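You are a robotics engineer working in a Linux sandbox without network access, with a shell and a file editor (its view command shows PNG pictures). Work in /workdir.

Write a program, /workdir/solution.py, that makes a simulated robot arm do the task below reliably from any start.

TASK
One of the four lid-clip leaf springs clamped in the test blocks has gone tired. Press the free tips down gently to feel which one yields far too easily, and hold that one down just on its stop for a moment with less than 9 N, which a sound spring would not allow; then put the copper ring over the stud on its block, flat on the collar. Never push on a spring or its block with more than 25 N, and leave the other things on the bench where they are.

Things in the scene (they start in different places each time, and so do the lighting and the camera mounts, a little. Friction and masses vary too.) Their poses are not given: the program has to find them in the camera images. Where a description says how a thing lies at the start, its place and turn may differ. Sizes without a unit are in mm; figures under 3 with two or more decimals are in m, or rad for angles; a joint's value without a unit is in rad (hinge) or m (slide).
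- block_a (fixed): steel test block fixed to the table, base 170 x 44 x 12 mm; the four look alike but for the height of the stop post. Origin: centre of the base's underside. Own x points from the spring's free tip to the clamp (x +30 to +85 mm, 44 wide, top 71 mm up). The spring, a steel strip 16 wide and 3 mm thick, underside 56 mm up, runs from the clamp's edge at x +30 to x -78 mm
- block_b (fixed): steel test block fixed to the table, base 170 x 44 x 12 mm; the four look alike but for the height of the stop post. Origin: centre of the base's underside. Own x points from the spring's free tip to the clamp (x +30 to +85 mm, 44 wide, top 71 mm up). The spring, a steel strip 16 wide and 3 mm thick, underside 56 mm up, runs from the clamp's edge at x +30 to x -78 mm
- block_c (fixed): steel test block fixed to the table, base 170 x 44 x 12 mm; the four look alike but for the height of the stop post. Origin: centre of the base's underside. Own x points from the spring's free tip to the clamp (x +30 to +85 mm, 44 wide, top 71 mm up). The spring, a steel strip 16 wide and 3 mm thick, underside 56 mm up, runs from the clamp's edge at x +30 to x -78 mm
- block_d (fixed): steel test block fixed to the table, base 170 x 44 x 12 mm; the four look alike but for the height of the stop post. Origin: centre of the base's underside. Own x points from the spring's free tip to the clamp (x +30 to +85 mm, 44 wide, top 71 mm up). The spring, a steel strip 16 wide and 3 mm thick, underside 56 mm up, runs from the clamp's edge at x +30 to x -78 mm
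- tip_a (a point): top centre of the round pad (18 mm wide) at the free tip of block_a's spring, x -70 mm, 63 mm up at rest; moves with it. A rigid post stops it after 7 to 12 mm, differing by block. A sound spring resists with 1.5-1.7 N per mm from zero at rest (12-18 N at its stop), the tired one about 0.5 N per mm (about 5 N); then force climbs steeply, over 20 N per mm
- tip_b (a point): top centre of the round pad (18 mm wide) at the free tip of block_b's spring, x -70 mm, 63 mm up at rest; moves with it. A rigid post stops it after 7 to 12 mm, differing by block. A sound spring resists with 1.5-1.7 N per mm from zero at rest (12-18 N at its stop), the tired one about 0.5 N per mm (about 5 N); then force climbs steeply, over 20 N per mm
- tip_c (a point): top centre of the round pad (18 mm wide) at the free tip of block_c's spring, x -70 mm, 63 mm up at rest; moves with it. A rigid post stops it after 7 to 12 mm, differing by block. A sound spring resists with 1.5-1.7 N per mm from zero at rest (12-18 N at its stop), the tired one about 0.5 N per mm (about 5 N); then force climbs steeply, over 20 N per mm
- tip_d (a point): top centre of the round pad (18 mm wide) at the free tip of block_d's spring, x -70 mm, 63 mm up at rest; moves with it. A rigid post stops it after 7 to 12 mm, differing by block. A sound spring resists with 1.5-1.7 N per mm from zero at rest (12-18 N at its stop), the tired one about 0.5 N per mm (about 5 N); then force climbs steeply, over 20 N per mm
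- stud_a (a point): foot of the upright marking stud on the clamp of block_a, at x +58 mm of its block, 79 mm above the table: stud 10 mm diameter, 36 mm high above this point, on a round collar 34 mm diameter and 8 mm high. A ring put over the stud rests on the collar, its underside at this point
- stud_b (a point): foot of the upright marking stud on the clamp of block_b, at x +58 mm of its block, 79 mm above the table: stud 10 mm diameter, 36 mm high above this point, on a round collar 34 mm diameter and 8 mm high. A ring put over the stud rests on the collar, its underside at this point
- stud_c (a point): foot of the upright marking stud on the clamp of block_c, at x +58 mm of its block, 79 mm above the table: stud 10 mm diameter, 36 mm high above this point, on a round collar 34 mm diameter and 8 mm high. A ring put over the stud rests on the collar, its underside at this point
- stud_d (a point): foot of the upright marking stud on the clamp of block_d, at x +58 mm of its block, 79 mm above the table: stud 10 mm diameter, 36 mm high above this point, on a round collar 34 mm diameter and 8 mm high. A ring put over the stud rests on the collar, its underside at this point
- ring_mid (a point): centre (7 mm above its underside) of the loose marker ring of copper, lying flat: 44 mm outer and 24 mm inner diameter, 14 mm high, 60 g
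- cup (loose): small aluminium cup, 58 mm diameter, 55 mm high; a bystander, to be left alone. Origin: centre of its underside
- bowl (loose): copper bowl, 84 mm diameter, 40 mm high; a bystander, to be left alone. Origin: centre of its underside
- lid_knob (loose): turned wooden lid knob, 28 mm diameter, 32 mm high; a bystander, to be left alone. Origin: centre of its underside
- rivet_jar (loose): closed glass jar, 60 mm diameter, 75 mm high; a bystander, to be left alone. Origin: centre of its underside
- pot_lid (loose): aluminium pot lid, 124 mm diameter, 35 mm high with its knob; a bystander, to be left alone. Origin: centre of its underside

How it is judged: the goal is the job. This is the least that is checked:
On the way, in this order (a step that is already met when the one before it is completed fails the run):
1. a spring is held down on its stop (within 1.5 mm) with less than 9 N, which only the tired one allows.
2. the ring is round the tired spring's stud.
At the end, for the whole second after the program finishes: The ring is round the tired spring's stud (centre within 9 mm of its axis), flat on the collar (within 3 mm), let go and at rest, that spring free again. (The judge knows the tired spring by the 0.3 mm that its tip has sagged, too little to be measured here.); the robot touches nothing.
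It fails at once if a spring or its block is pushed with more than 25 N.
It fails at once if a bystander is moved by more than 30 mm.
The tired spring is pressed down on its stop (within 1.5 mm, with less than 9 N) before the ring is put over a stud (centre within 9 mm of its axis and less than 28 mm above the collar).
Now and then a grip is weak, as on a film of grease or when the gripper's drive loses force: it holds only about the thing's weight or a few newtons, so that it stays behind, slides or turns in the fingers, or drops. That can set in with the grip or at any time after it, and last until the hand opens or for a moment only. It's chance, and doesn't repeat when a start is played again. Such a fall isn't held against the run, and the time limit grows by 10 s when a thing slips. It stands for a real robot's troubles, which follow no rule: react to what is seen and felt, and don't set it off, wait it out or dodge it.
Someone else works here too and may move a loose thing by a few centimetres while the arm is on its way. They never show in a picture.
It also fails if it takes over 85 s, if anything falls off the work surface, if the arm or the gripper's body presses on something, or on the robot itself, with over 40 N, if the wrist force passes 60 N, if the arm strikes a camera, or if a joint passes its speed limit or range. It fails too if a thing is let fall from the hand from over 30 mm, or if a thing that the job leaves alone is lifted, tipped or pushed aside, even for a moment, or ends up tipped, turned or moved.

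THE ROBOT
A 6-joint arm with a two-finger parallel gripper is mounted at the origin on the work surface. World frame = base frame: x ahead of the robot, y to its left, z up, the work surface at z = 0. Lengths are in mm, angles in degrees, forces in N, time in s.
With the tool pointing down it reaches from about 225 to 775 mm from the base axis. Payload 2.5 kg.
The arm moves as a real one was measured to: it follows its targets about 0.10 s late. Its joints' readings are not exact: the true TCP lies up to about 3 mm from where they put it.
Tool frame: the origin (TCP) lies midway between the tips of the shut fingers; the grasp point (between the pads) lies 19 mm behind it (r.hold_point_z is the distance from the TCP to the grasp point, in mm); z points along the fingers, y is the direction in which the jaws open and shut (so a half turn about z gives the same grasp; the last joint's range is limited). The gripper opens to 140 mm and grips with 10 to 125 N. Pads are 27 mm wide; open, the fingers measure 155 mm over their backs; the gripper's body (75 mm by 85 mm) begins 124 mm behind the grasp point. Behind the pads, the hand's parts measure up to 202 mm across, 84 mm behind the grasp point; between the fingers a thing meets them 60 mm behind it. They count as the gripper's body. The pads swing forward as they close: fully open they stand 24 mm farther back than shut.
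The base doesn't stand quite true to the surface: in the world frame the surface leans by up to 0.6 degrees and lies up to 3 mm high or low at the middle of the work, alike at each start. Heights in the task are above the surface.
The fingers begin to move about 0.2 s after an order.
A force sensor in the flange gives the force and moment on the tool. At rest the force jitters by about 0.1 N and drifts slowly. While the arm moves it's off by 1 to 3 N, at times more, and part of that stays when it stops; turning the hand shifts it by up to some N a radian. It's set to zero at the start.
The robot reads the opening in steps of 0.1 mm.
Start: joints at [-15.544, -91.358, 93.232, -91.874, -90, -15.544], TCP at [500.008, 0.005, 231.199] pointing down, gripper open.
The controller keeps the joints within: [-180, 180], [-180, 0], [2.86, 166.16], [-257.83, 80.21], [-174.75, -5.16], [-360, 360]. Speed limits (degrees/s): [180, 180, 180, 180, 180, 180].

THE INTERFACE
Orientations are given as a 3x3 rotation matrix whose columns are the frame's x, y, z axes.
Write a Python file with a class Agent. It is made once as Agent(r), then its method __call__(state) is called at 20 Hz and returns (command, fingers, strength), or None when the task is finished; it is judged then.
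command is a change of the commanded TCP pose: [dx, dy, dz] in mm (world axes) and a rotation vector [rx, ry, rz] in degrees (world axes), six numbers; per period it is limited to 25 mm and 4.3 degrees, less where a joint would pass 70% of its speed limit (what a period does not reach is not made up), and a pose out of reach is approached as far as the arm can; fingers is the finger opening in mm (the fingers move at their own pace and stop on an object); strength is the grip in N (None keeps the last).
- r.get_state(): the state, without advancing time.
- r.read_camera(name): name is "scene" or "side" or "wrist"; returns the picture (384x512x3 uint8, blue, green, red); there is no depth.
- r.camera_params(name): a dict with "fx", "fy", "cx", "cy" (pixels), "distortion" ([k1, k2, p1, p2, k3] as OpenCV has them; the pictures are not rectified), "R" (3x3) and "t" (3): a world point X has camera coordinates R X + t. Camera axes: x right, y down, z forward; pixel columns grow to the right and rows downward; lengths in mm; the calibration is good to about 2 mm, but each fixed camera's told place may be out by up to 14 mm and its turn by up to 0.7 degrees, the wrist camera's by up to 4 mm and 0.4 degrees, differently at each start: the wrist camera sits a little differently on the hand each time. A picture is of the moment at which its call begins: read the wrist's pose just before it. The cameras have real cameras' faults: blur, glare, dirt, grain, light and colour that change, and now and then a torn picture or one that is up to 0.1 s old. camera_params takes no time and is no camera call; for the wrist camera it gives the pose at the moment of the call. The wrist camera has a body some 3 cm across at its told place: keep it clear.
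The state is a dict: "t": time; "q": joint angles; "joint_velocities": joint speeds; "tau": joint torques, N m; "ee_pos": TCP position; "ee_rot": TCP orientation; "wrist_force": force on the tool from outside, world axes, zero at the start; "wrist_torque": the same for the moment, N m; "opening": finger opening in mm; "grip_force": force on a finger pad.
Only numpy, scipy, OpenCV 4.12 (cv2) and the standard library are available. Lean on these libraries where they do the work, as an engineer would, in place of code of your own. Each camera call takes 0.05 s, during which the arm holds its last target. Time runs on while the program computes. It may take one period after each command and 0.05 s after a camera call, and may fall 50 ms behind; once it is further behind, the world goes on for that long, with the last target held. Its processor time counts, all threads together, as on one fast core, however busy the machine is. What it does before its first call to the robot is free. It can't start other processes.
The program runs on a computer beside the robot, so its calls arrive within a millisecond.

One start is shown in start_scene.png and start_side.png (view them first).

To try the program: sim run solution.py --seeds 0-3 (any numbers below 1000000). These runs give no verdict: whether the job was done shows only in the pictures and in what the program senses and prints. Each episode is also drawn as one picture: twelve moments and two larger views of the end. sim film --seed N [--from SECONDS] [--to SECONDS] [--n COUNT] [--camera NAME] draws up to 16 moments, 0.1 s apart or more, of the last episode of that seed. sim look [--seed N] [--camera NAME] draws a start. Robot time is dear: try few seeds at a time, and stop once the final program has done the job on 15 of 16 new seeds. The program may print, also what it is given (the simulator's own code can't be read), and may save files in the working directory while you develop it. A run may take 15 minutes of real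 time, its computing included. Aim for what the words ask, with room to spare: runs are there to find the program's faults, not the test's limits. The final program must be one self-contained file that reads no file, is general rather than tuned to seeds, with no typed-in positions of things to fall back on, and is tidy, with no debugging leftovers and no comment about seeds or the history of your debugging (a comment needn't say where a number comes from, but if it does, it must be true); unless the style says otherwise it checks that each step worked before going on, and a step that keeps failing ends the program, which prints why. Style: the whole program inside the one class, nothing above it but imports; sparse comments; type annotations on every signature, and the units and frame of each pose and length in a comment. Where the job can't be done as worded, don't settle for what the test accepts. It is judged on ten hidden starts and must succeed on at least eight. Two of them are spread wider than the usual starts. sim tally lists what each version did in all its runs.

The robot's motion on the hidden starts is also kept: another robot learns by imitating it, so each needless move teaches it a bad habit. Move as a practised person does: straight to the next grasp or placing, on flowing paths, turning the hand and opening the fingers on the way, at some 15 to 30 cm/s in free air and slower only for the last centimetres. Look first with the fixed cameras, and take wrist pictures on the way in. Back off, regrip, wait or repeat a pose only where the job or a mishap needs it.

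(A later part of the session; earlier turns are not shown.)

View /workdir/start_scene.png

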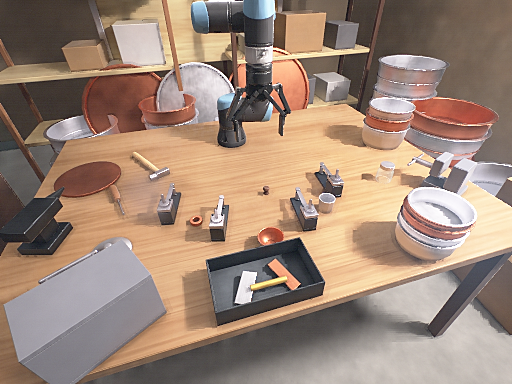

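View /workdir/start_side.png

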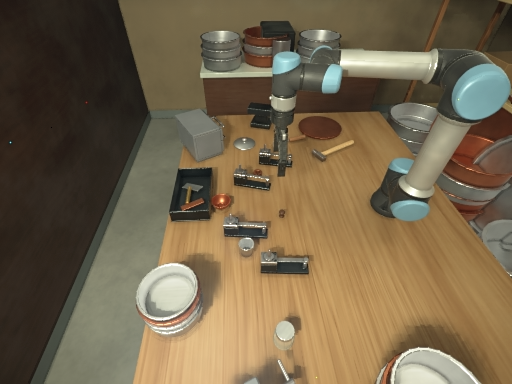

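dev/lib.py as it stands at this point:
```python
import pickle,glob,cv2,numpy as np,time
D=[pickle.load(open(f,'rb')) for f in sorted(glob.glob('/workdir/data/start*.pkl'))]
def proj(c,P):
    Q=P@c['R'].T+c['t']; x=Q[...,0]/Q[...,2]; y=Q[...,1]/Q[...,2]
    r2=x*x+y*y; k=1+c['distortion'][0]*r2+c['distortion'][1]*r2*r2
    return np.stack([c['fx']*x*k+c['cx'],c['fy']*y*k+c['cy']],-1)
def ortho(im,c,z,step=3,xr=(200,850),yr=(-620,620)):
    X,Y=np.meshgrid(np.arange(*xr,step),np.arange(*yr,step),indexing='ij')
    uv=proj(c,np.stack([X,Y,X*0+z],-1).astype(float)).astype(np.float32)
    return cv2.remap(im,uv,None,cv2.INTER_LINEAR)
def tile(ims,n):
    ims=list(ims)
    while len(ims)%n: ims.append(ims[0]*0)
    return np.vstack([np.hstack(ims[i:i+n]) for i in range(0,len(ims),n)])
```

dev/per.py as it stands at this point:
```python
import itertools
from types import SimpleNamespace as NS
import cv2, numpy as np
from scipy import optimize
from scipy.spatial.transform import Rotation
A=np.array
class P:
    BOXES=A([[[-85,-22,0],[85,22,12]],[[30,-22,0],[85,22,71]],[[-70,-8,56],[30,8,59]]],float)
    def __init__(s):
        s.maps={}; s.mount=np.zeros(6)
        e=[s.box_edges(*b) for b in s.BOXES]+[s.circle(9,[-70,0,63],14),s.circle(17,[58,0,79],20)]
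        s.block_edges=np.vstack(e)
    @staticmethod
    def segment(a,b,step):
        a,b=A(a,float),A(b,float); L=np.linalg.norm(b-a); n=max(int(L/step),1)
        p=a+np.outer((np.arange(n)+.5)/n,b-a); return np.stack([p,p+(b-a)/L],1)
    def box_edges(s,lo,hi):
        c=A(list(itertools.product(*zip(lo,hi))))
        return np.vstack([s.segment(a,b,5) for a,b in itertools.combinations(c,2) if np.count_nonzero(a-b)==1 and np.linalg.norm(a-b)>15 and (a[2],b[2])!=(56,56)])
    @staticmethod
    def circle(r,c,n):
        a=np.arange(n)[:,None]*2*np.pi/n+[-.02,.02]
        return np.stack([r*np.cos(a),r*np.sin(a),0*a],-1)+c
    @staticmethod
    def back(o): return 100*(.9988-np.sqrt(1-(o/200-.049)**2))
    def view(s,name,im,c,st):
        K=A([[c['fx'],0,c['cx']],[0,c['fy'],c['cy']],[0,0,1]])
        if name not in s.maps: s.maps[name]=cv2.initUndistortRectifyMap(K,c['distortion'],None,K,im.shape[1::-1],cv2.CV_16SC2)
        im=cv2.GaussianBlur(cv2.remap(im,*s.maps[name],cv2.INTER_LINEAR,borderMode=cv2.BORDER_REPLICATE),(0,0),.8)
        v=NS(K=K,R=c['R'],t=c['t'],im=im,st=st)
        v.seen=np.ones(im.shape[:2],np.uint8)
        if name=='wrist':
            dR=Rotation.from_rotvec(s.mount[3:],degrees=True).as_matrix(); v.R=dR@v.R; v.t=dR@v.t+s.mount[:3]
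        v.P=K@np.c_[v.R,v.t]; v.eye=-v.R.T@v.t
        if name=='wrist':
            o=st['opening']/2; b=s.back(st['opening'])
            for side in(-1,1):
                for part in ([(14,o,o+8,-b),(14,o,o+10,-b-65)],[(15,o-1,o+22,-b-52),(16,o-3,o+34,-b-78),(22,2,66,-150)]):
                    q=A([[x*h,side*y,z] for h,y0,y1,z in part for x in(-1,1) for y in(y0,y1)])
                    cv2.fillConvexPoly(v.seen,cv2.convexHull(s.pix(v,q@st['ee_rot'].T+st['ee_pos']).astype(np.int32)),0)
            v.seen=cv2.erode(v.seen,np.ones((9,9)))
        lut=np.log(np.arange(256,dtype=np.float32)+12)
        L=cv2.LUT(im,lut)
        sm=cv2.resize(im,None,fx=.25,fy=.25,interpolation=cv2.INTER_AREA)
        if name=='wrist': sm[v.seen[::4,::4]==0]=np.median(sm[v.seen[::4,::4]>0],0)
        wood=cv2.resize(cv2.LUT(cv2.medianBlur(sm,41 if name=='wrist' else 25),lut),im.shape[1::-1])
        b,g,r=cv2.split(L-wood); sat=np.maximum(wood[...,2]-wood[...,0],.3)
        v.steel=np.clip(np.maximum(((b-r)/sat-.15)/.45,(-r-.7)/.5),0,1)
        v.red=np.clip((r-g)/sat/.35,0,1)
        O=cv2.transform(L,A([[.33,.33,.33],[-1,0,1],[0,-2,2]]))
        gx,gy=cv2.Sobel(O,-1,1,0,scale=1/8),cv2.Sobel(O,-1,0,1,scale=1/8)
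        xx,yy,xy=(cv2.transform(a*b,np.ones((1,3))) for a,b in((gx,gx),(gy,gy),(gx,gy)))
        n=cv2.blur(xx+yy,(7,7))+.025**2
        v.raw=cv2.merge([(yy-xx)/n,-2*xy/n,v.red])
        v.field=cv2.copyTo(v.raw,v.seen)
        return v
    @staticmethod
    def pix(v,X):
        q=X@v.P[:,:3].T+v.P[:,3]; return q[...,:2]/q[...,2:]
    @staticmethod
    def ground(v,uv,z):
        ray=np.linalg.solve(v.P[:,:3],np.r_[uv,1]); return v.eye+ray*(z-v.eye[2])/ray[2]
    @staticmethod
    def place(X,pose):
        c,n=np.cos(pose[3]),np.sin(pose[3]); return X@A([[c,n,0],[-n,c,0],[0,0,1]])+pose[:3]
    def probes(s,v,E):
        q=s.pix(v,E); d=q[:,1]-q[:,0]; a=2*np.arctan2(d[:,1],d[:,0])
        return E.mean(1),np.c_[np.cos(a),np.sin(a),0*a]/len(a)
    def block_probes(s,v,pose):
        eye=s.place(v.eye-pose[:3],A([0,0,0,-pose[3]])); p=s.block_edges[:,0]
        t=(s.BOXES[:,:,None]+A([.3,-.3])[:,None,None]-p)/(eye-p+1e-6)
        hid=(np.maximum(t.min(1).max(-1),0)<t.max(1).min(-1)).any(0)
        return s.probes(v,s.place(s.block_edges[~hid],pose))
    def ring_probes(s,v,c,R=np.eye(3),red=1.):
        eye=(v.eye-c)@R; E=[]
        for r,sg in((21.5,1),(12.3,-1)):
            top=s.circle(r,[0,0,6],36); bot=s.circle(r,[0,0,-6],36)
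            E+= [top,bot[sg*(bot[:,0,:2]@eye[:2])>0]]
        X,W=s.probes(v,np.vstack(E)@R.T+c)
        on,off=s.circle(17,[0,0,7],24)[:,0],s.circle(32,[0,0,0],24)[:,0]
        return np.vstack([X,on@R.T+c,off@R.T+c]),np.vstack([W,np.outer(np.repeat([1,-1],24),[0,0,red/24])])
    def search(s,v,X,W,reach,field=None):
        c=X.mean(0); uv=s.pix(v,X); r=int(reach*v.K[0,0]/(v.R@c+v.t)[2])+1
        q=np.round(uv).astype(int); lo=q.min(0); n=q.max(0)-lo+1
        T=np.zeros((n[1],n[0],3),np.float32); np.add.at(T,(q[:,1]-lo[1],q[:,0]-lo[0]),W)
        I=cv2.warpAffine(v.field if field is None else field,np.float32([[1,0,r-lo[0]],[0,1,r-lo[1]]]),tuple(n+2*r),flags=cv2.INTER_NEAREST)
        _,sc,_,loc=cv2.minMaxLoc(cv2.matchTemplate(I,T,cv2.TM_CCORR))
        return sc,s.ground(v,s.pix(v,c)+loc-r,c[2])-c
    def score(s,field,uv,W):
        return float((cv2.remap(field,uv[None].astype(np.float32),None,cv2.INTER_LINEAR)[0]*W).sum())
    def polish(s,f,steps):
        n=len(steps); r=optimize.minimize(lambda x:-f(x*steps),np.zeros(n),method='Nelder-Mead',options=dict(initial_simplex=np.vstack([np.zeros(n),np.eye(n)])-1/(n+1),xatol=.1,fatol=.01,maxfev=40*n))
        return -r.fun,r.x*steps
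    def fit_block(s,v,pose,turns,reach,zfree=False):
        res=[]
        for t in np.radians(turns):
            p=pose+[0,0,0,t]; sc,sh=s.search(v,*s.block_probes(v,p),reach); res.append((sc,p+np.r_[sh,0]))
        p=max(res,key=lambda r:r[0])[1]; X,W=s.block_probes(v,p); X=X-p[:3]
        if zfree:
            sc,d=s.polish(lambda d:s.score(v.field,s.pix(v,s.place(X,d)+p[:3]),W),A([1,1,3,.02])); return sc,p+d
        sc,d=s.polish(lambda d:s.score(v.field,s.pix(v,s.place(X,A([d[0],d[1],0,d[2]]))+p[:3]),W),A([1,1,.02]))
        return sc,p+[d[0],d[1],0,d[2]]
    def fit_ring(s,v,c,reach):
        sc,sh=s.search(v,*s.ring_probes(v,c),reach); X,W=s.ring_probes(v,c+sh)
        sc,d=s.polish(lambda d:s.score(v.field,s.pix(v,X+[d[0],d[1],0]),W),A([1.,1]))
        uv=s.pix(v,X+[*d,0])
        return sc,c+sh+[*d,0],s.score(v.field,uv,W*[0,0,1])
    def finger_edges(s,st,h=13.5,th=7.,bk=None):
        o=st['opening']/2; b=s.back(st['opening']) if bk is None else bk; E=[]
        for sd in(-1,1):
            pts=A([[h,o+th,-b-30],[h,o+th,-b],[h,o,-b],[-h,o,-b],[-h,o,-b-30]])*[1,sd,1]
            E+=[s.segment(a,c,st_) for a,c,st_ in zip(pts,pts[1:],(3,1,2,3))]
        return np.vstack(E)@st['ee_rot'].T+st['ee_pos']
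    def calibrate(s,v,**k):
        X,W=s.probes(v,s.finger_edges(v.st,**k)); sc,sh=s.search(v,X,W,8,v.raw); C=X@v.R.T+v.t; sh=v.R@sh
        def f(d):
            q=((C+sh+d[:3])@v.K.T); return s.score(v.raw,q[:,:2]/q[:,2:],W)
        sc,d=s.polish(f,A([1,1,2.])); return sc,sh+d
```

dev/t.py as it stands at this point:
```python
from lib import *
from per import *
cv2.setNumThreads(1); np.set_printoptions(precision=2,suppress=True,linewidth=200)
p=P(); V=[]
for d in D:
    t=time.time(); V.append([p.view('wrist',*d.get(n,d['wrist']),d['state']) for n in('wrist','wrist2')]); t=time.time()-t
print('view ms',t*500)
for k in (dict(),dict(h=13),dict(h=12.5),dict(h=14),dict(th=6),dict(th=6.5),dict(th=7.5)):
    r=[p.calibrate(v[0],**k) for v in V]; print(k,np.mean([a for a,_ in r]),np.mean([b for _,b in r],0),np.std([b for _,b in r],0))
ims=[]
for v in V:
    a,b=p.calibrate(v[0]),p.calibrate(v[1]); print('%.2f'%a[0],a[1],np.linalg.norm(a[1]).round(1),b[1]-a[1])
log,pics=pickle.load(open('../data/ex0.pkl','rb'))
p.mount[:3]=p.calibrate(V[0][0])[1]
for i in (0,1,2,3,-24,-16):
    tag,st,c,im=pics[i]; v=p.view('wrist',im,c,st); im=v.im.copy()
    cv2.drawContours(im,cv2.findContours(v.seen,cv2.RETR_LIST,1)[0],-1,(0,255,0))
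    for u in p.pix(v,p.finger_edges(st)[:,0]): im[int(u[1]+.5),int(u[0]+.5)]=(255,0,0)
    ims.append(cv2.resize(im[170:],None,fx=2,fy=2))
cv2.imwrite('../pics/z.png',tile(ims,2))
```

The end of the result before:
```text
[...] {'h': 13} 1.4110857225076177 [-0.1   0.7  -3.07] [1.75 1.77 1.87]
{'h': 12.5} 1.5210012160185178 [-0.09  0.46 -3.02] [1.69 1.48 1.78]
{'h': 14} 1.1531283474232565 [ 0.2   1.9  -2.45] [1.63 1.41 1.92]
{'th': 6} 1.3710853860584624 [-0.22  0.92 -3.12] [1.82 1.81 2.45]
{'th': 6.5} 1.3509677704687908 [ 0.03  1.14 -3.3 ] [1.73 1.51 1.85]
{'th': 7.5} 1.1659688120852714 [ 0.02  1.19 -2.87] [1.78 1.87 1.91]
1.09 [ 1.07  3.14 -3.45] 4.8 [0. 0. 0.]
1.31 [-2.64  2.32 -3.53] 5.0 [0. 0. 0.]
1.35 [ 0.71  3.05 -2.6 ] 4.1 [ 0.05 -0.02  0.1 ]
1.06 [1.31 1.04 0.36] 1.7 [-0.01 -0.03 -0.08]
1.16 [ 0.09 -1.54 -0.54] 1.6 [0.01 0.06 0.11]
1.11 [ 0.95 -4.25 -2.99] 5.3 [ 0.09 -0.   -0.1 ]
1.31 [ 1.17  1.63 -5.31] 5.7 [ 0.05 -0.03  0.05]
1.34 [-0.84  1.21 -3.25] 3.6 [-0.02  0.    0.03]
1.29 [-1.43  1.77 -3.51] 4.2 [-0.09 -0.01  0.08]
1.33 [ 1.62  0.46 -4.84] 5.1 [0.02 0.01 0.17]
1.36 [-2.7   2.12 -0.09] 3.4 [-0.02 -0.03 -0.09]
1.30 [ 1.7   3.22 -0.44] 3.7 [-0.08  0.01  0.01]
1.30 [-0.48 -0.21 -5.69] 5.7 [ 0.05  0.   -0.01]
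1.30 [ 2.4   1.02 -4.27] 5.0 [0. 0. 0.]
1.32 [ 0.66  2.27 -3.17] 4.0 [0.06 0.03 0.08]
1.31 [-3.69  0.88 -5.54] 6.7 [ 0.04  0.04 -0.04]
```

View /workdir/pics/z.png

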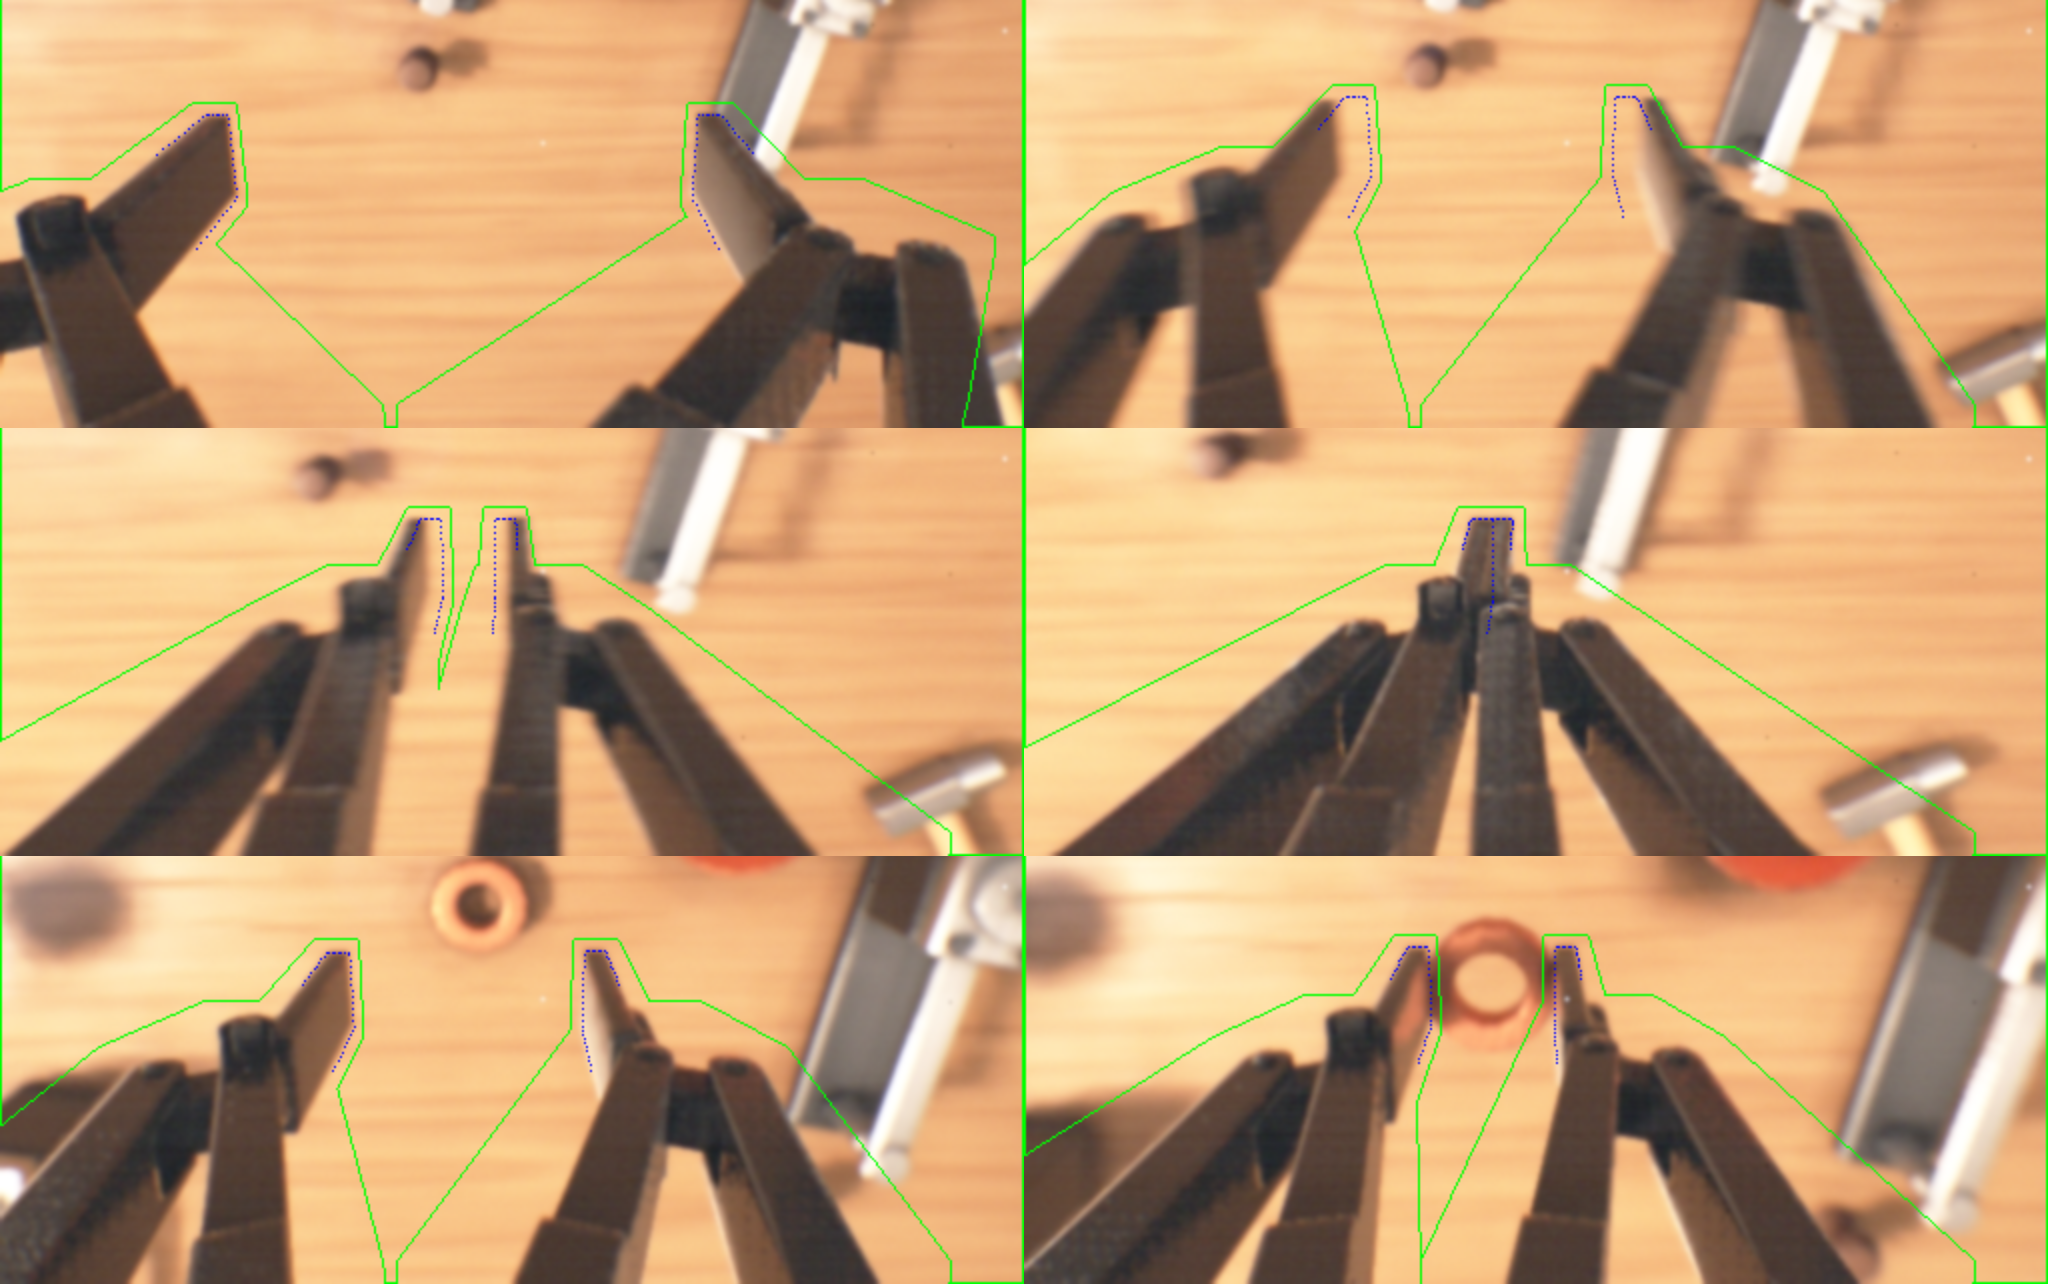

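```bash
cd /workdir/dev; python3 - <<'E'
import re
s=open('per.py').read()
s=s.replace("O=cv2.transform(L,A([[.33,.33,.33],[-1,0,1],[0,-2,2]]))","O=cv2.transform(im.astype(np.float32),A([[.33,.33,.33],[-1,0,1],[0,-2,2]])/np.exp(wood[::8,::8].mean()))")
s=s.replace(".025**2",".018**2")
s=s.replace("h=13.5,th=7.,bk=None","h=13.5,th=7.,bk=None,do=0").replace("o=st['opening']/2; b=s.back(st['opening']) if bk","o=st['opening']/2+do; b=s.back(st['opening']) if bk")
open('per.py','w').write(s)
E
cat > t.py <<'E'
from lib import *
from per import *
cv2.setNumThreads(1); np.set_printoptions(precision=2,suppress=True,linewidth=200)
p=P(); V=[p.view('wrist',*d['wrist'],d['state']) for d in D]
for k in [dict(h=h,th=th,do=do) for h in (12.5,13,13.5) for th in (6,6.5,7) for do in (0,1)]:
    r=[p.calibrate(v,**k) for v in V]; print(k,np.mean([a for a,_ in r]).round(2),np.mean([b for _,b in r],0),np.std([b for _,b in r],0))
log,pics=pickle.load(open('../data/ex0.pkl','rb'))
p.mount[:3]=p.calibrate(V[0],h=13,th=6.5,do=1)[1]; print(p.mount)
T=np.array([st['t'] for _,st,_,_ in log]); X=np.array([st['ee_pos'] for _,st,_,_ in log]); Vel=np.gradient(X,T,axis=0)
for tag,st,c,im in pics[:26]:
    v=p.view('wrist',im,c,st); t=time.time()
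    sc,q=p.fit_block(v,A([446,-179,0,np.radians(-12)]),[-6,-3,0,3,6],30); t=time.time()-t
    sz,qz=p.fit_block(v,q,[0],5,True)
    print(tag,st['t'],st['ee_pos'],Vel[np.argmin(abs(T-st['t']))].round(),'%.2f'%sc,q[:2],np.degrees(q[3]).round(1),'%.0fms'%(t*1e3),'%.2f'%sz,qz[:3])
for tag,st,c,im in pics[-32:-17]:
    v=p.view('wrist',im,c,st); t=time.time()
    sc,q,red=p.fit_ring(v,A([600,180,7.]),60); t=time.time()-t
    print(tag,st['t'],st['ee_pos'],Vel[np.argmin(abs(T-st['t']))].round(),'%.2f %.2f'%(sc,red),q,'%.0fms'%(t*1e3))
import cProfile
cProfile.run("for i in range(20): p.view('wrist',im,c,st)",sort='tottime',filename='/tmp/p')
import pstats; pstats.Stats('/tmp/p').sort_stats('tottime').print_stats(12)
E
python3 t.py
```

```text
{'h': 12.5, 'th': 6, 'do': 0} 1.76 [-0.1   0.04 -3.9 ] [1.69 1.45 1.79]
{'h': 12.5, 'th': 6, 'do': 1} 1.7 [-0.31  0.34 -0.9 ] [1.73 1.46 1.83]
{'h': 12.5, 'th': 6.5, 'do': 0} 1.79 [-0.14  0.18 -3.65] [1.69 1.49 1.78]
{'h': 12.5, 'th': 6.5, 'do': 1} 1.75 [-0.35  0.49 -0.68] [1.73 1.48 1.79]
{'h': 12.5, 'th': 7, 'do': 0} 1.76 [-0.17  0.33 -3.4 ] [1.68 1.48 1.79]
{'h': 12.5, 'th': 7, 'do': 1} 1.74 [-0.39  0.62 -0.39] [1.72 1.48 1.77]
{'h': 13, 'th': 6, 'do': 0} 1.8 [-0.13  0.25 -3.91] [1.68 1.58 1.78]
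{'h': 13, 'th': 6, 'do': 1} 1.8 [-0.33  0.61 -0.91] [1.72 1.53 1.82]
{'h': 13, 'th': 6.5, 'do': 0} 1.74 [-0.1   0.46 -3.46] [1.69 1.53 1.76]
{'h': 13, 'th': 6.5, 'do': 1} 1.81 [-0.38  0.76 -0.69] [1.71 1.55 1.81]
{'h': 13, 'th': 7, 'do': 0} 1.66 [-0.14  0.6  -3.27] [1.71 1.55 1.9 ]
{'h': 13, 'th': 7, 'do': 1} 1.76 [-0.41  0.91 -0.49] [1.7  1.53 1.72]
{'h': 13.5, 'th': 6, 'do': 0} 1.6 [-0.31  0.7  -3.18] [1.79 1.7  2.28]
{'h': 13.5, 'th': 6, 'do': 1} 1.74 [-0.35  0.88 -1.  ] [1.71 1.64 1.77]
{'h': 13.5, 'th': 6.5, 'do': 0} 1.59 [-0.09  0.74 -3.42] [1.73 1.65 1.81]
{'h': 13.5, 'th': 6.5, 'do': 1} 1.71 [-0.4   1.   -0.73] [1.7  1.66 1.79]
{'h': 13.5, 'th': 7, 'do': 0} 1.5 [-0.11  0.85 -3.22] [1.73 1.75 1.88]
{'h': 13.5, 'th': 7, 'do': 1} 1.62 [-0.44  1.15 -0.55] [1.72 1.7  1.76]
[ 0.5   3.1  -1.07  0.    0.    0.  ]
p1go 0.2 [499.65  -1.08 230.77] [ -7. -19.  -8.] 0.80 [ 465.44 -185.1 ] -15.0 66ms 0.81 [ 465.3  -185.56   -1.34]
p1go 0.45 [493.33 -19.42 223.27] [ -44. -126.  -52.] 0.86 [ 462.81 -191.68] -15.5 65ms 0.86 [ 462.59 -192.01   -1.19]
p1go 0.7 [476.64 -67.79 203.5 ] [ -84. -236.  -98.] 0.84 [ 462.06 -194.09] -14.5 70ms 0.88 [ 461.14 -196.39   -6.97]
p1go 0.95 [ 454.84 -130.53  177.85] [ -94. -269. -109.] 0.73 [ 460.26 -196.24] -14.8 71ms 0.75 [ 460.06 -196.96   -4.65]
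p1go 1.2 [ 434.45 -188.76  154.07] [ -72. -198.  -83.] 0.58 [ 466.58 -188.96] -13.9 71ms 0.71 [ 462.49 -188.3    -3.95]
p1go 1.45 [ 422.48 -222.53  140.29] [-30. -80. -34.] 1.09 [ 462.25 -187.12] -14.2 71ms 1.12 [ 462.32 -186.71   -3.44]
p1go 1.75 [ 420.08 -229.63  136.98] [  0.  -2. -11.] 1.13 [ 462.15 -187.38] -14.5 78ms 1.15 [ 462.14 -186.93   -2.62]
p1go 1.95 [ 420.21 -229.77  127.73] [ -1.   1. -89.] 1.11 [ 462.27 -187.34] -14.5 83ms 1.12 [ 462.19 -187.02   -1.91]
p1go 2.15 [ 420.19 -229.74  105.18] [  -4.    4. -141.] 0.84 [ 465.84 -188.61] -14.7 83ms 1.05 [ 462.23 -187.13   -2.09]
p1go 2.35 [ 420.01 -229.58   83.15] [ -4.   3. -96.] 0.94 [ 462.17 -187.51] -14.7 96ms 0.97 [ 462.37 -186.86   -4.23]
p1go 2.55 [ 419.97 -229.54   74.88] [ -0.   0. -15.] 0.92 [ 462.31 -187.67] -14.7 98ms 0.96 [ 462.4  -187.02   -3.4 ]
p1go 2.9 [ 420.05 -229.61   74.41] [ 0.  0. -0.] 0.94 [ 462.1 -187.6] -14.7 97ms 0.96 [ 462.45 -187.02   -3.49]
p1 7.05 [ 420.05 -229.61   46.4 ] [-0.  0. -0.] 0.76 [ 462.19 -188.17] -14.4 113ms 0.87 [ 462.35 -187.56   -4.95]
p2go 8.15 [ 420.73 -229.29  137.42] [11.  6.  0.] 1.14 [ 462.21 -187.24] -14.5 76ms 1.15 [ 462.19 -186.93   -1.81]
p2go 8.4 [ 431.54 -223.6   137.44] [74. 40.  0.] 1.04 [ 462.3  -187.22] -14.1 75ms 1.10 [ 462.41 -186.56   -6.  ]
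p2go 8.65 [ 460.09 -208.58  137.5 ] [140.  75.  -1.] 0.84 [ 461.75 -187.52] -14.5 73ms 0.85 [ 461.78 -187.36   -2.52]
p2go 8.9 [ 499.25 -187.87  137.52] [159.  86.  -1.] 0.35 [ 469.12 -187.32] -16.0 82ms 0.36 [ 463.22 -186.79    0.81]
p2go 9.15 [ 534.83 -168.94  137.46] [120.  65.  -1.] 0.36 [ 466.57 -195.31] -10.4 73ms 0.47 [ 456.08 -192.16  -21.56]
p2go 9.4 [ 554.87 -158.22  137.38] [47. 26. -0.] 0.35 [ 464.02 -187.18] -15.6 85ms 0.35 [ 463.95 -187.09   -0.27]
p2go 9.7 [ 559.08 -156.04  136.97] [  1.   0. -10.] 0.35 [ 463.76 -188.69] -14.6 80ms 0.35 [ 463.64 -188.52   -0.26]
p2go 9.9 [ 559.24 -156.11  127.81] [ -2.   1. -89.] 0.27 [ 466.43 -190.92] -12.9 76ms 0.34 [ 462.41 -189.07   -2.93]
p2go 10.1 [ 559.21 -156.09  105.2 ] [  -5.    3. -141.] 0.23 [ 467.07 -189.89] -13.9 75ms 0.29 [ 460.37 -190.2    -7.71]
p2go 10.3 [ 559.01 -155.99   83.19] [ -4.   2. -95.] 0.18 [ 468.3  -189.55] -13.9 96ms 0.23 [ 462.57 -187.87   -6.67]
p2go 10.75 [ 559.05 -156.02   74.4 ] [ 0. -0. -0.] 0.17 [ 467.16 -191.44] -12.9 86ms 0.23 [ 462.04 -189.09   -3.57]
p2 14.9 [ 559.05 -156.02   46.41] [-0.  0.  0.] 0.17 [ 469.51 -182.62] -18.2 97ms 0.17 [ 464.68 -184.57   -0.73]
p3go 16.0 [ 558.76 -155.36  137.41] [-6. 12. -0.] 0.37 [ 463.55 -188.19] -14.8 80ms 0.37 [ 463.47 -188.09   -0.64]
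ring 23.85 [492.52  -4.83 137.43] [12. 21.  0.] 0.91 0.56 [616.37 200.94   7.  ] 19ms
ring 24.1 [504.48  15.02 137.49] [ 81. 136.  -0.] 1.15 -0.14 [617.57 210.36   7.  ] 18ms
ring 24.35 [535.01  65.62 137.64] [145. 245.  -1.] 1.07 -0.28 [618.38 209.97   7.  ] 18ms
ring 24.6 [571.94 127.43 137.65] [148. 259.  -2.] 0.99 0.54 [622.71 196.11   7.  ] 17ms
ring 24.85 [603.75 181.49 137.48] [ 98. 169.  -3.] 1.00 0.42 [617.67 202.38   7.  ] 16ms
ring 25.1 [617.6  205.11 137.39] [24. 41.  0.] 1.19 0.03 [619.17 206.93   7.  ] 16ms
ring 25.35 [618.98 207.28 137.1 ] [ 1.  0. -7.] 1.19 0.02 [619.2  207.45   7.  ] 17ms
ring 25.55 [619.13 207.3  130.14] [ -1.  -0. -72.] 1.22 0.06 [619.13 207.14   7.  ] 18ms
ring 25.75 [619.23 207.32 108.53] [  -5.   -1. -156.] 1.25 0.07 [619.28 207.22   7.  ] 19ms
ring 25.95 [619.2  207.31  76.05] [  -7.   -1. -192.] 1.27 0.12 [619.1 207.4   7. ] 19ms
ring 26.15 [619.03 207.29  43.91] [  -7.   -1. -161.] 1.34 0.32 [619.69 207.21   7.  ] 21ms
ring 26.35 [618.85 207.26  23.04] [ -4.  -1. -80.] 1.55 0.55 [620.31 206.69   7.  ] 23ms
ring 26.8 [618.95 207.28  16.4 ] [0. 0. 0.] 1.54 0.53 [620.15 207.01   7.  ] 23ms
close 34.7 [619.12 207.29   0.62] [-0. -0. -0.] 1.25 0.60 [620.53 208.04   7.  ] 27ms
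lift 34.95 [618.68 207.23   4.26] [-0.  0. 56.] 1.24 0.61 [619.91 207.51   7.  ] 26ms
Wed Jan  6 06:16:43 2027    /tmp/p

         2963 function calls in 0.484 seconds

   Ordered by: internal time
   List reduced from 66 to 12 due to restriction <12>

   ncalls  tottime  percall  cumtime  percall filename:lineno(function)
       20    0.083    0.004    0.482    0.024 /workdir/dev/per.py:26(view)
       20    0.068    0.003    0.068    0.003 {remap}
       20    0.052    0.003    0.052    0.003 {medianBlur}
       20    0.037    0.002    0.037    0.002 {GaussianBlur}
       40    0.036    0.001    0.036    0.001 {Sobel}
       40    0.032    0.001    0.032    0.001 {LUT}
       80    0.031    0.000    0.031    0.000 {transform}
       40    0.030    0.001    0.030    0.001 {resize}
       20    0.018    0.001    0.018    0.001 {split}
       80    0.017    0.000    0.039    0.000 /workdir/dev/per.py:52(<genexpr>)
       20    0.015    0.001    0.015    0.001 {blur}
       20    0.014    0.001    0.014    0.001 {copyTo}
```

```bash
cd /workdir/dev; cat >> per.py <<'E'
from scipy import fft
from numpy.lib.stride_tricks import sliding_window_view
class Q(P):
    CELL=6.; ORG=A([150.,-720]); SHAPE=(120,240)
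    YAWS=np.radians(np.arange(-180,180,12))
    SL=[(6,-85,85,22,.45),(58,-79,30,8,.25),(66,30,85,22,.3)]
    def __init__(s):
        super().__init__()
        s.grid=np.moveaxis(np.indices(s.SHAPE),0,-1)*s.CELL+s.ORG
        X,Y=np.meshgrid(*(fft.fftfreq(n)*n*s.CELL for n in s.SHAPE),indexing='ij'); K=[]
        for yaw in s.YAWS:
            u=X*np.cos(yaw)+Y*np.sin(yaw); v=-X*np.sin(yaw)+Y*np.cos(yaw)
            for z,x0,x1,w,g in s.SL:
                d=np.maximum(np.maximum(x0-u,u-x1),abs(v)-w)
                a=np.clip(.5-d/s.CELL,0,1); b=np.clip(.5-(d-18)/s.CELL,0,1)-a
                K.append(g*(a/a.sum()-b/b.sum()))
        s.K=fft.rfft2(np.float32(K).reshape(-1,3,*s.SHAPE)).conj()
    def top(s,v,im,z):
        H=v.P@A([[0,s.CELL,s.ORG[0]],[s.CELL,0,s.ORG[1]],[0,0,z],[0,0,1]])
        return cv2.warpPerspective(im,H,s.SHAPE[::-1],flags=cv2.INTER_LINEAR|cv2.WARP_INVERSE_MAP)
    def search(s,v,X,W,reach,field=None):
        c=X.mean(0); sc=v.K[0,0]/(v.R@c+v.t)[2]; k=2 if sc>.6 and field is None else 1
        q=np.round(s.pix(v,X)).astype(int); r=k*int(reach*sc/k+1); lo=q.min(0); n=q.max(0)-lo+1
        I=cv2.warpAffine(v.field if field is None else field,np.float32([[1,0,r-lo[0]],[0,1,r-lo[1]]]),tuple(n+2*r),flags=cv2.INTER_NEAREST)
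        if k>1: I=cv2.blur(I,(3,3))
        w=sliding_window_view(np.ascontiguousarray(I.transpose(2,0,1)),(2*r+1,2*r+1),(1,2))[...,::k,::k]
        i,ch=np.nonzero(W); S=np.tensordot(np.float32(W[i,ch]),w[ch,q[i,1]-lo[1],q[i,0]-lo[0]],1)
        _,sc,_,loc=cv2.minMaxLoc(S)
        return sc,s.ground(v,s.pix(v,c)+k*A(loc)-r,c[2])-c
    def blocks(s,views):
        S=0
        for v in views:
            F=fft.rfft2([s.top(v,v.steel,z[0]) for z in s.SL])
            S=S+A([cv2.dilate(m,np.ones((5,5))) for m in fft.irfft2((s.K*F).sum(1))])/2
        best=cv2.blur(S.max(0),(3,3)); rad=np.linalg.norm(s.grid,axis=2); best[(rad<225)|(rad>775)]=-1; out=[]
        for i in range(7):
            ix=np.unravel_index(best.argmax(),best.shape); p=A([*s.grid[ix],0,s.YAWS[S[:,ix[0],ix[1]].argmax()]]); s0=best[ix]
            res=[]
            for dy in np.radians([-12,-6,0,6,12,174,186]):
                m=[s.search(v,*s.block_probes(v,p+[0,0,0,dy]),32) for v in views]
                res.append((np.mean([a for a,_ in m]),p+np.r_[np.mean([b for _,b in m],0),dy],s0,m))
            flip=min(max(r[0] for r in res[5:]),max(r[0] for r in res[:5]))
            out.append(max(res,key=lambda r:r[0])+(flip,))
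            y0=p[3]; d=s.grid-p[:2]
            best[(abs(d@[np.cos(y0),np.sin(y0)])<130)&(abs(d@[-np.sin(y0),np.cos(y0)])<55)]=-1
        return sorted(out,key=lambda r:-r[0]-r[2])
    def rings(s,views):
        hits=[]
        for k,v in enumerate(views):
            for x in range(290,800,100):
                for y in range(-500,501,100):
                    c=A([x,y,7.]); uv=s.pix(v,c)
                    if np.hypot(x,y)>800 or not(-30<uv[0]<542 and -30<uv[1]<414): continue
                    X,W=s.ring_probes(v,c); sc,sh=s.search(v,X,W,50); hits.append([*(c+sh)[:2],k,sc])
        hits=A(hits); near=np.linalg.norm(hits[:,None,:2]-hits[:,:2],axis=2)<35
        per=np.stack([(near*(hits[:,2]==k)*hits[:,3]).max(1) for k in range(len(views))],1)
        tot=(per.clip(.3)-.3).sum(1)+.01*hits[:,3]; out=[]
        for i in range(3):
            j=tot.argmax(); out.append((hits[j,:2].round(),tot[j].round(2),per[j])); tot[np.linalg.norm(hits[:,:2]-hits[j,:2],axis=1)<50]=-1
        return out
E
cat > t.py <<'E'
from lib import *
from per import *
cv2.setNumThreads(1); np.set_printoptions(precision=2,suppress=True,linewidth=200)
p=Q()
for i,d in enumerate(D):
    t=time.time(); V=[p.view(n,*d[n],d['state']) for n in ('scene','side','wrist')]; t1=time.time()
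    B=p.blocks(V[:2]); t2=time.time(); R=p.rings(V); print(i,'%.2f %.2f %.2f'%(t1-t,t2-t1,time.time()-t2))
    for b in B[:5]:
        w=p.fit_block(V[2],b[1],[-6,-3,0,3,6],25,True)
        print('   %.2f'%b[0],b[1][:2].round(),'%d'%np.degrees(b[1][3]),'coarse %.2f'%b[2],'%.2f %.2f'%(b[3][0][0],b[3][1][0]),'flip %.2f'%b[4],' wrist %.2f'%w[0],((w[1]-b[1])*[1,1,1,57]).round(1))
    print('   ring',*['%s %s %s'%r for r in R],sep='  |  ')
E
python3 t.py
```

```text
0 0.28 0.32 0.41
   1.04 [567.  18.] -12 coarse 0.55 0.98 1.10 flip 0.63  wrist 1.43 [10.5 -5.2 -0.   0.8]
   0.91 [ 448. -179.] -18 coarse 0.48 1.05 0.78 flip 0.67  wrist 0.78 [14.2 -7.6 -1.6  2.8]
   0.91 [428. 449.] -12 coarse 0.44 0.72 1.11 flip 0.60  wrist 0.00 [25.9 18.1 -0.6 -6.2]
   0.82 [ 583. -109.] 6 coarse 0.50 0.69 0.95 flip 0.53  wrist 1.21 [11.9 -5.3 -2.4 -1.3]
   0.56 [ 421. -271.] 72 coarse 0.26 0.31 0.81 flip 0.51  wrist 0.20 [27.5 16.6  4.5  5.1]
   ring  |  [616. 215.] 2.59 [0.96 1.57 0.94]  |  [821. -42.] 1.66 [1.08 1.17 0.  ]  |  [651.  82.] 1.46 [0.76 0.8  0.79]
1 0.09 0.27 0.43
   1.21 [566. -14.] 0 coarse 0.54 1.34 1.07 flip 0.64  wrist 1.33 [-4.8  7.  -3.4  2.3]
   1.13 [504. 273.] 18 coarse 0.52 1.11 1.16 flip 0.64  wrist 0.62 [-12.   14.   -7.3  -0.1]
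   0.95 [ 633. -170.] 0 coarse 0.58 0.96 0.94 flip 0.71  wrist 0.89 [-2.   4.3 -2.8 -2.1]
   0.87 [ 494. -239.] 0 coarse 0.59 1.05 0.70 flip 0.67  wrist 1.13 [-5.4  4.4  1.  -0.7]
   0.56 [545. 559.] -54 coarse 0.30 0.69 0.43 flip 0.35  wrist 0.00 [25.2 17.2 -0.6 -6.2]
   ring  |  [620. 206.] 4.68 [1.88 1.66 2.02]  |  [825. -58.] 1.79 [1.14 1.24 0.  ]  |  [716.  -3.] 1.1 [0.91 0.78 0.  ]
2 0.08 0.27 0.37
   1.17 [544. -49.] -18 coarse 0.57 1.30 1.05 flip 0.88  wrist 1.04 [ -9.9 -16.   -2.1   3.4]
   1.14 [557. 371.] 6 coarse 0.49 0.96 1.31 flip 0.65  wrist 0.13 [ -0.3 -31.3 -22.2  -6.9]
   0.99 [592. 134.] -12 coarse 0.50 0.92 1.07 flip 0.63  wrist 0.91 [ -9.5 -10.2  -4.4  -1.5]
   0.96 [ 403. -360.] -12 coarse 0.38 1.33 0.60 flip 0.60  wrist 0.17 [-14.3 -21.2   2.7   3. ]
   0.54 [ 607. -122.] 90 coarse 0.28 0.46 0.62 flip 0.37  wrist 0.34 [-24.9 -22.2   0.9  -3.9]
   ring  |  [ 679. -179.] 4.11 [1.73 1.64 1.62]  |  [844. -40.] 1.64 [0.99 1.24 0.  ]  |  [715.  -8.] 1.47 [0.87 0.84 0.66]
3 0.07 0.26 0.40
   1.12 [ 536. -112.] -12 coarse 0.61 1.27 0.96 flip 0.64  wrist 1.27 [-0.5  8.8 -1.3  1.1]
   1.16 [ 519. -248.] 0 coarse 0.54 1.39 0.94 flip 0.56  wrist 0.90 [1.6 8.3 2.5 1.1]
   1.08 [490. 243.] 18 coarse 0.51 0.99 1.18 flip 0.72  wrist 0.82 [-10.6  12.2  -9.6  -1.5]
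   1.03 [557.  28.] 0 coarse 0.50 0.98 1.09 flip 0.63  wrist 1.24 [-2.7  4.4 -0.8  3.6]
   0.60 [ 603. -179.] 90 coarse 0.31 0.32 0.88 flip 0.41  wrist 0.24 [-16.5   2.9  -1.5  -2.7]
   ring  |  [625. 249.] 2.96 [1.2  1.53 1.12]  |  [714. -12.] 1.18 [0.96 0.81 0.  ]  |  [618.  27.] 0.96 [0.56 0.73 0.57]
4 0.06 0.24 0.38
   1.26 [ 508. -126.] -12 coarse 0.57 1.55 0.98 flip 0.64  wrist 1.20 [14.6 -4.1 -7.8  1.8]
   1.09 [503. 174.] -6 coarse 0.41 0.98 1.20 flip 0.62  wrist 1.06 [  6.1   5.2 -15.3   2.9]
   1.07 [ 383. -390.] 0 coarse 0.36 1.48 0.66 flip 0.42  wrist 0.13 [19.6  6.  -1.2  4.3]
   0.98 [449. 405.] -12 coarse 0.42 0.80 1.15 flip 0.55  wrist 0.00 [25.3 18.5 -0.6 -6.2]
   0.54 [ 595. -201.] 90 coarse 0.26 0.52 0.56 flip 0.29  wrist 0.27 [-26.5 -16.    2.6  -4.2]
   ring  |  [ 625. -221.] 4.06 [1.76 1.26 1.92]  |  [679.  25.] 1.78 [0.91 0.9  0.87]  |  [806. -47.] 1.58 [1.1  1.06 0.  ]
5 0.06 0.29 0.41
   1.17 [ 560. -268.] -6 coarse 0.50 1.27 1.07 flip 0.73  wrist 0.87 [ 9.  -1.8 -5.1 -2.5]
   1.04 [581. -34.] 12 coarse 0.53 0.93 1.16 flip 0.55  wrist 1.39 [ 6.1  2.5 -4.9  0.7]
   1.03 [454. 395.] -12 coarse 0.44 0.80 1.26 flip 0.58  wrist 0.00 [27.7 20.5 -0.6 -6.2]
   0.93 [492. 168.] -18 coarse 0.48 0.77 1.10 flip 0.64  wrist 1.00 [ 5.1  2.5 -3.8  3.2]
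   0.43 [446. 448.] 36 coarse 0.35 0.47 0.38 flip 0.21  wrist 0.00 [25.5 17.8 -0.6 -6.2]
   ring  |  [614. 353.] 2.29 [1.26 1.61 0.  ]  |  [827. -61.] 1.78 [1.07 1.3  0.  ]  |  [718.  77.] 1.28 [0.49 1.07 0.61]
6 0.06 0.27 0.53
   1.16 [616. 139.] -6 coarse 0.43 1.20 1.13 flip 0.70  wrist 0.82 [-1.7 -0.5  1.7  0.9]
   0.96 [573. -35.] -6 coarse 0.52 0.90 1.01 flip 0.64  wrist 1.44 [-0.4 -1.8 -0.4  2.7]
   0.92 [ 380. -288.] 12 coarse 0.53 1.15 0.68 flip 0.49  wrist 0.70 [ -3.1 -15.8 -12.7   0.4]
   0.97 [404. 388.] 12 coarse 0.38 0.93 1.01 flip 0.58  wrist 0.05 [ 29.9 -26.3 -12.7  -1.5]
   0.45 [574. 442.] 84 coarse 0.29 0.31 0.59 flip 0.35  wrist 0.00 [24.2 18.1 -0.6 -6.2]
   ring  |  [ 701. -151.] 2.61 [1.81 1.02 0.66]  |  [819. -52.] 1.54 [1.13 1.   0.  ]  |  [724.  22.] 1.44 [0.91 1.   0.42]
7 0.07 0.28 0.43
   1.19 [ 607. -145.] -12 coarse 0.60 1.37 1.02 flip 0.76  wrist 1.06 [ 6.4 -5.7 -1.7  3.7]
   1.12 [573.  46.] 12 coarse 0.47 1.05 1.18 flip 0.63  wrist 1.21 [ 3.7 -2.4 -2.   0.2]
   1.11 [497. 386.] -6 coarse 0.40 0.86 1.36 flip 0.68  wrist 0.05 [ 26.  -31.4 -21.2   4.9]
   0.99 [ 429. -367.] 0 coarse 0.49 1.32 0.67 flip 0.50  wrist 0.24 [-23.5 -15.7  -0.2   3.5]
   0.60 [ 682. -222.] 96 coarse 0.34 0.47 0.72 flip 0.42  wrist 0.30 [-13.3  -1.   -5.2  -6.8]
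   ring  |  [540. 267.] 2.82 [1.09 1.46 1.16]  |  [809. -42.] 1.66 [1.15 1.09 0.  ]  |  [724. 169.] 1.13 [0.88 0.85 0.17]
8 0.07 0.28 0.42
   1.06 [ 571. -112.] 12 coarse 0.48 1.11 1.00 flip 0.65  wrist 1.19 [-5.  16.5 -3.1 -1.5]
   1.05 [487. 113.] -6 coarse 0.41 0.99 1.12 flip 0.70  wrist 0.93 [-14.5  15.6  -3.    2.2]
   1.05 [ 498. -405.] -6 coarse 0.36 1.37 0.73 flip 0.81  wrist 0.06 [-1.  25.2 -5.3  5.4]
   0.94 [431. 301.] -6 coarse 0.42 0.77 1.10 flip 0.59  wrist 0.25 [-8.3 14.6  0.4 -2.5]
   0.54 [788. -67.] 90 coarse 0.25 0.31 0.78 flip 0.54  wrist 0.00 [21.8 26.3 -0.6 -6.2]
   ring  |  [626. 255.] 2.98 [1.12 1.55 1.2 ]  |  [685. -22.] 1.35 [0.7  0.81 0.73]  |  [833. -59.] 1.34 [1.05 0.88 0.  ]
9 0.06 0.26 0.45
   1.10 [574. 270.] 12 coarse 0.54 0.93 1.27 flip 0.58  wrist 0.62 [ 2.8 -8.8 -3.9 -1.2]
   1.15 [543. -58.] 12 coarse 0.48 1.15 1.15 flip 0.69  wrist 1.18 [  5.1 -18.3  -1.5  -1.1]
   1.05 [626. 155.] 12 coarse 0.46 0.88 1.21 flip 0.63  wrist 0.66 [  5.8 -14.2   1.5   2.6]
   1.02 [ 503. -334.] -18 coarse 0.32 1.23 0.80 flip 0.79  wrist 0.23 [  7.5 -29.1  -0.9   4. ]
   0.55 [445. 370.] 65 coarse 0.26 0.58 0.52 flip 0.28  wrist 0.05 [ 20.9 -17.1   2.3   2.9]
   ring  |  [825. -31.] 1.66 [0.93 1.32 0.  ]  |  [556. 360.] 1.65 [0.54 1.7  0.  ]  |  [696.  74.] 1.2 [0.74 0.71 0.65]
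10 0.06 0.30 0.41
   1.17 [ 551. -380.] 12 coarse 0.55 1.29 1.06 flip 0.71  wrist 0.03 [ 9.2 28.6 -2.2  1.8]
   1.18 [510. -55.] 12 coarse 0.49 1.22 1.14 flip 0.62  wrist 1.48 [ -1.6 -13.3  -9.5   0.3]
   1.10 [543. 142.] -12 coarse 0.41 1.10 1.10 flip 0.65  wrist 0.96 [-4.9 -8.2 -7.6  0.8]
   1.09 [582. 291.] -6 coarse 0.41 1.02 1.17 flip 0.67  wrist 0.50 [-7.5 -6.9 -6.1  3.1]
   0.56 [713. 308.] 102 coarse 0.28 0.65 0.47 flip 0.48  wrist 0.11 [-27.2 -19.   -7.2  -1.1]
   ring  |  [ 544. -294.] 3.65 [1.69 1.16 1.68]  |  [826. -33.] 1.77 [1.14 1.22 0.  ]  |  [713. -15.] 1.33 [0.82 0.77 0.63]
11 0.07 0.27 0.41
   1.14 [ 603. -151.] -18 coarse 0.54 1.23 1.05 flip 0.73  wrist 1.17 [-4.4  8.9 -1.4  2.4]
   1.16 [590.  48.] 0 coarse 0.48 1.12 1.20 flip 0.68  wrist 1.14 [-5.6 10.9 -3.5  1.3]
   1.15 [523. 293.] -12 coarse 0.47 1.01 1.30 flip 0.65  wrist 0.43 [-9.7 12.7 -9.6  2. ]
   0.89 [ 501. -236.] 12 coarse 0.52 1.07 0.71 flip 0.60  wrist 1.04 [-5.4  7.2 -0.9 -1.1]
   0.55 [ 691. -228.] 89 coarse 0.32 0.72 0.38 flip 0.54  wrist 0.19 [-28.    7.2  -0.1  -0.2]
   ring  |  [544. 156.] 3.68 [1.29 1.36 1.91]  |  [842. -65.] 1.69 [1.12 1.15 0.  ]  |  [735. 160.] 1.03 [0.87 0.76 0.  ]
12 0.07 0.27 0.38
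   1.23 [539.  38.] 0 coarse 0.47 1.14 1.32 flip 0.65  wrist 1.22 [-10.4   5.3  -1.7  -0.7]
   1.09 [627. -84.] -12 coarse 0.60 1.38 0.81 flip 0.60  wrist 1.04 [-5.6  5.3  3.2  1.9]
   1.21 [445. 374.] -12 coarse 0.47 1.01 1.42 flip 0.58  wrist 0.01 [-27.2 -16.7  -2.6  -1.2]
   1.15 [ 522. -417.] 0 coarse 0.45 1.35 0.95 flip 0.64  wrist 0.00 [25.6 22.3 -0.6 -6.2]
   0.56 [528. 401.] 78 coarse 0.34 0.59 0.52 flip 0.51  wrist 0.02 [ 19.7 -31.9  -3.    1.2]
   ring  |  [ 561. -149.] 4.28 [1.76 1.2  2.2 ]  |  [832. -59.] 1.86 [1.12 1.32 0.  ]  |  [679.  -5.] 1.17 [0.88 0.   0.89]
13 0.08 0.27 0.48
   1.23 [ 640. -159.] 12 coarse 0.57 1.20 1.26 flip 0.63  wrist 0.74 [ 9.3  1.2 -1.7 -0.5]
   1.15 [400. 342.] -6 coarse 0.42 0.98 1.32 flip 0.70  wrist 0.20 [-1.4  6.3 -2.3 -2.5]
   1.07 [ 445. -349.] 0 coarse 0.47 1.19 0.94 flip 0.63  wrist 0.35 [ 9.5 -8.8 -0.9 -2.4]
   0.99 [560. 113.] -18 coarse 0.50 0.87 1.11 flip 0.78  wrist 1.08 [ 6.3  2.5 -5.4  1.9]
   0.64 [ 506. -412.] 90 coarse 0.29 0.63 0.65 flip 0.41  wrist 0.13 [  8.5 -10.3   0.3  -2.6]
   ring  |  [ 611. -258.] 4.2 [1.58 1.44 2.07]  |  [820. -67.] 1.91 [1.16 1.34 0.  ]  |  [719.  55.] 1.24 [0.79 0.76 0.58]
14 0.07 0.26 0.42
   0.98 [ 593. -197.] 0 coarse 0.60 0.97 0.99 flip 0.50  wrist 1.00 [-1.3 -1.2 -1.   0.9]
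   1.06 [541. -81.] 6 coarse 0.45 0.94 1.18 flip 0.64  wrist 1.28 [-2.6 -0.4 -2.3  2.4]
   1.03 [519. 103.] 12 coarse 0.44 0.91 1.14 flip 0.59  wrist 1.06 [-4.   0.4 -3.1  1.3]
   1.02 [550. 236.] -18 coarse 0.45 0.80 1.23 flip 0.72  wrist 1.04 [-2.1  4.8 -8.1  4.3]
   0.54 [ 660. -259.] 96 coarse 0.28 0.38 0.70 flip 0.19  wrist 0.29 [13.4 -2.2 -9.3  6.5]
   ring  |  [835. -62.] 1.77 [1.04 1.32 0.  ]  |  [ 591. -367.] 1.72 [1.1  1.21 0.  ]  |  [527.   1.] 0.81 [0.63 0.61 0.47]
15 0.06 0.26 0.39
   1.21 [415. 304.] -6 coarse 0.43 1.08 1.34 flip 0.68  wrist 0.44 [ -9.5  13.5 -21.3   0.7]
   1.15 [497. -36.] 12 coarse 0.48 1.16 1.14 flip 0.62  wrist 1.44 [-1.  -0.7 -3.3  0.5]
   1.10 [519. 142.] -18 coarse 0.47 1.08 1.13 flip 0.76  wrist 1.02 [-1.5  5.  -5.7  3.3]
   0.99 [ 441. -189.] 12 coarse 0.46 1.06 0.91 flip 0.52  wrist 0.90 [ 4.6 -0.9 -0.9  2.1]
   0.70 [759. -34.] -90 coarse 0.25 0.43 0.98 flip 0.65  wrist 0.00 [22.8 26.7 -0.6 -6.2]
   ring  |  [ 660. -274.] 3.71 [1.78 0.93 1.89]  |  [818. -51.] 1.82 [1.1  1.31 0.  ]  |  [701. -25.] 1.56 [0.86 0.77 0.82]
```

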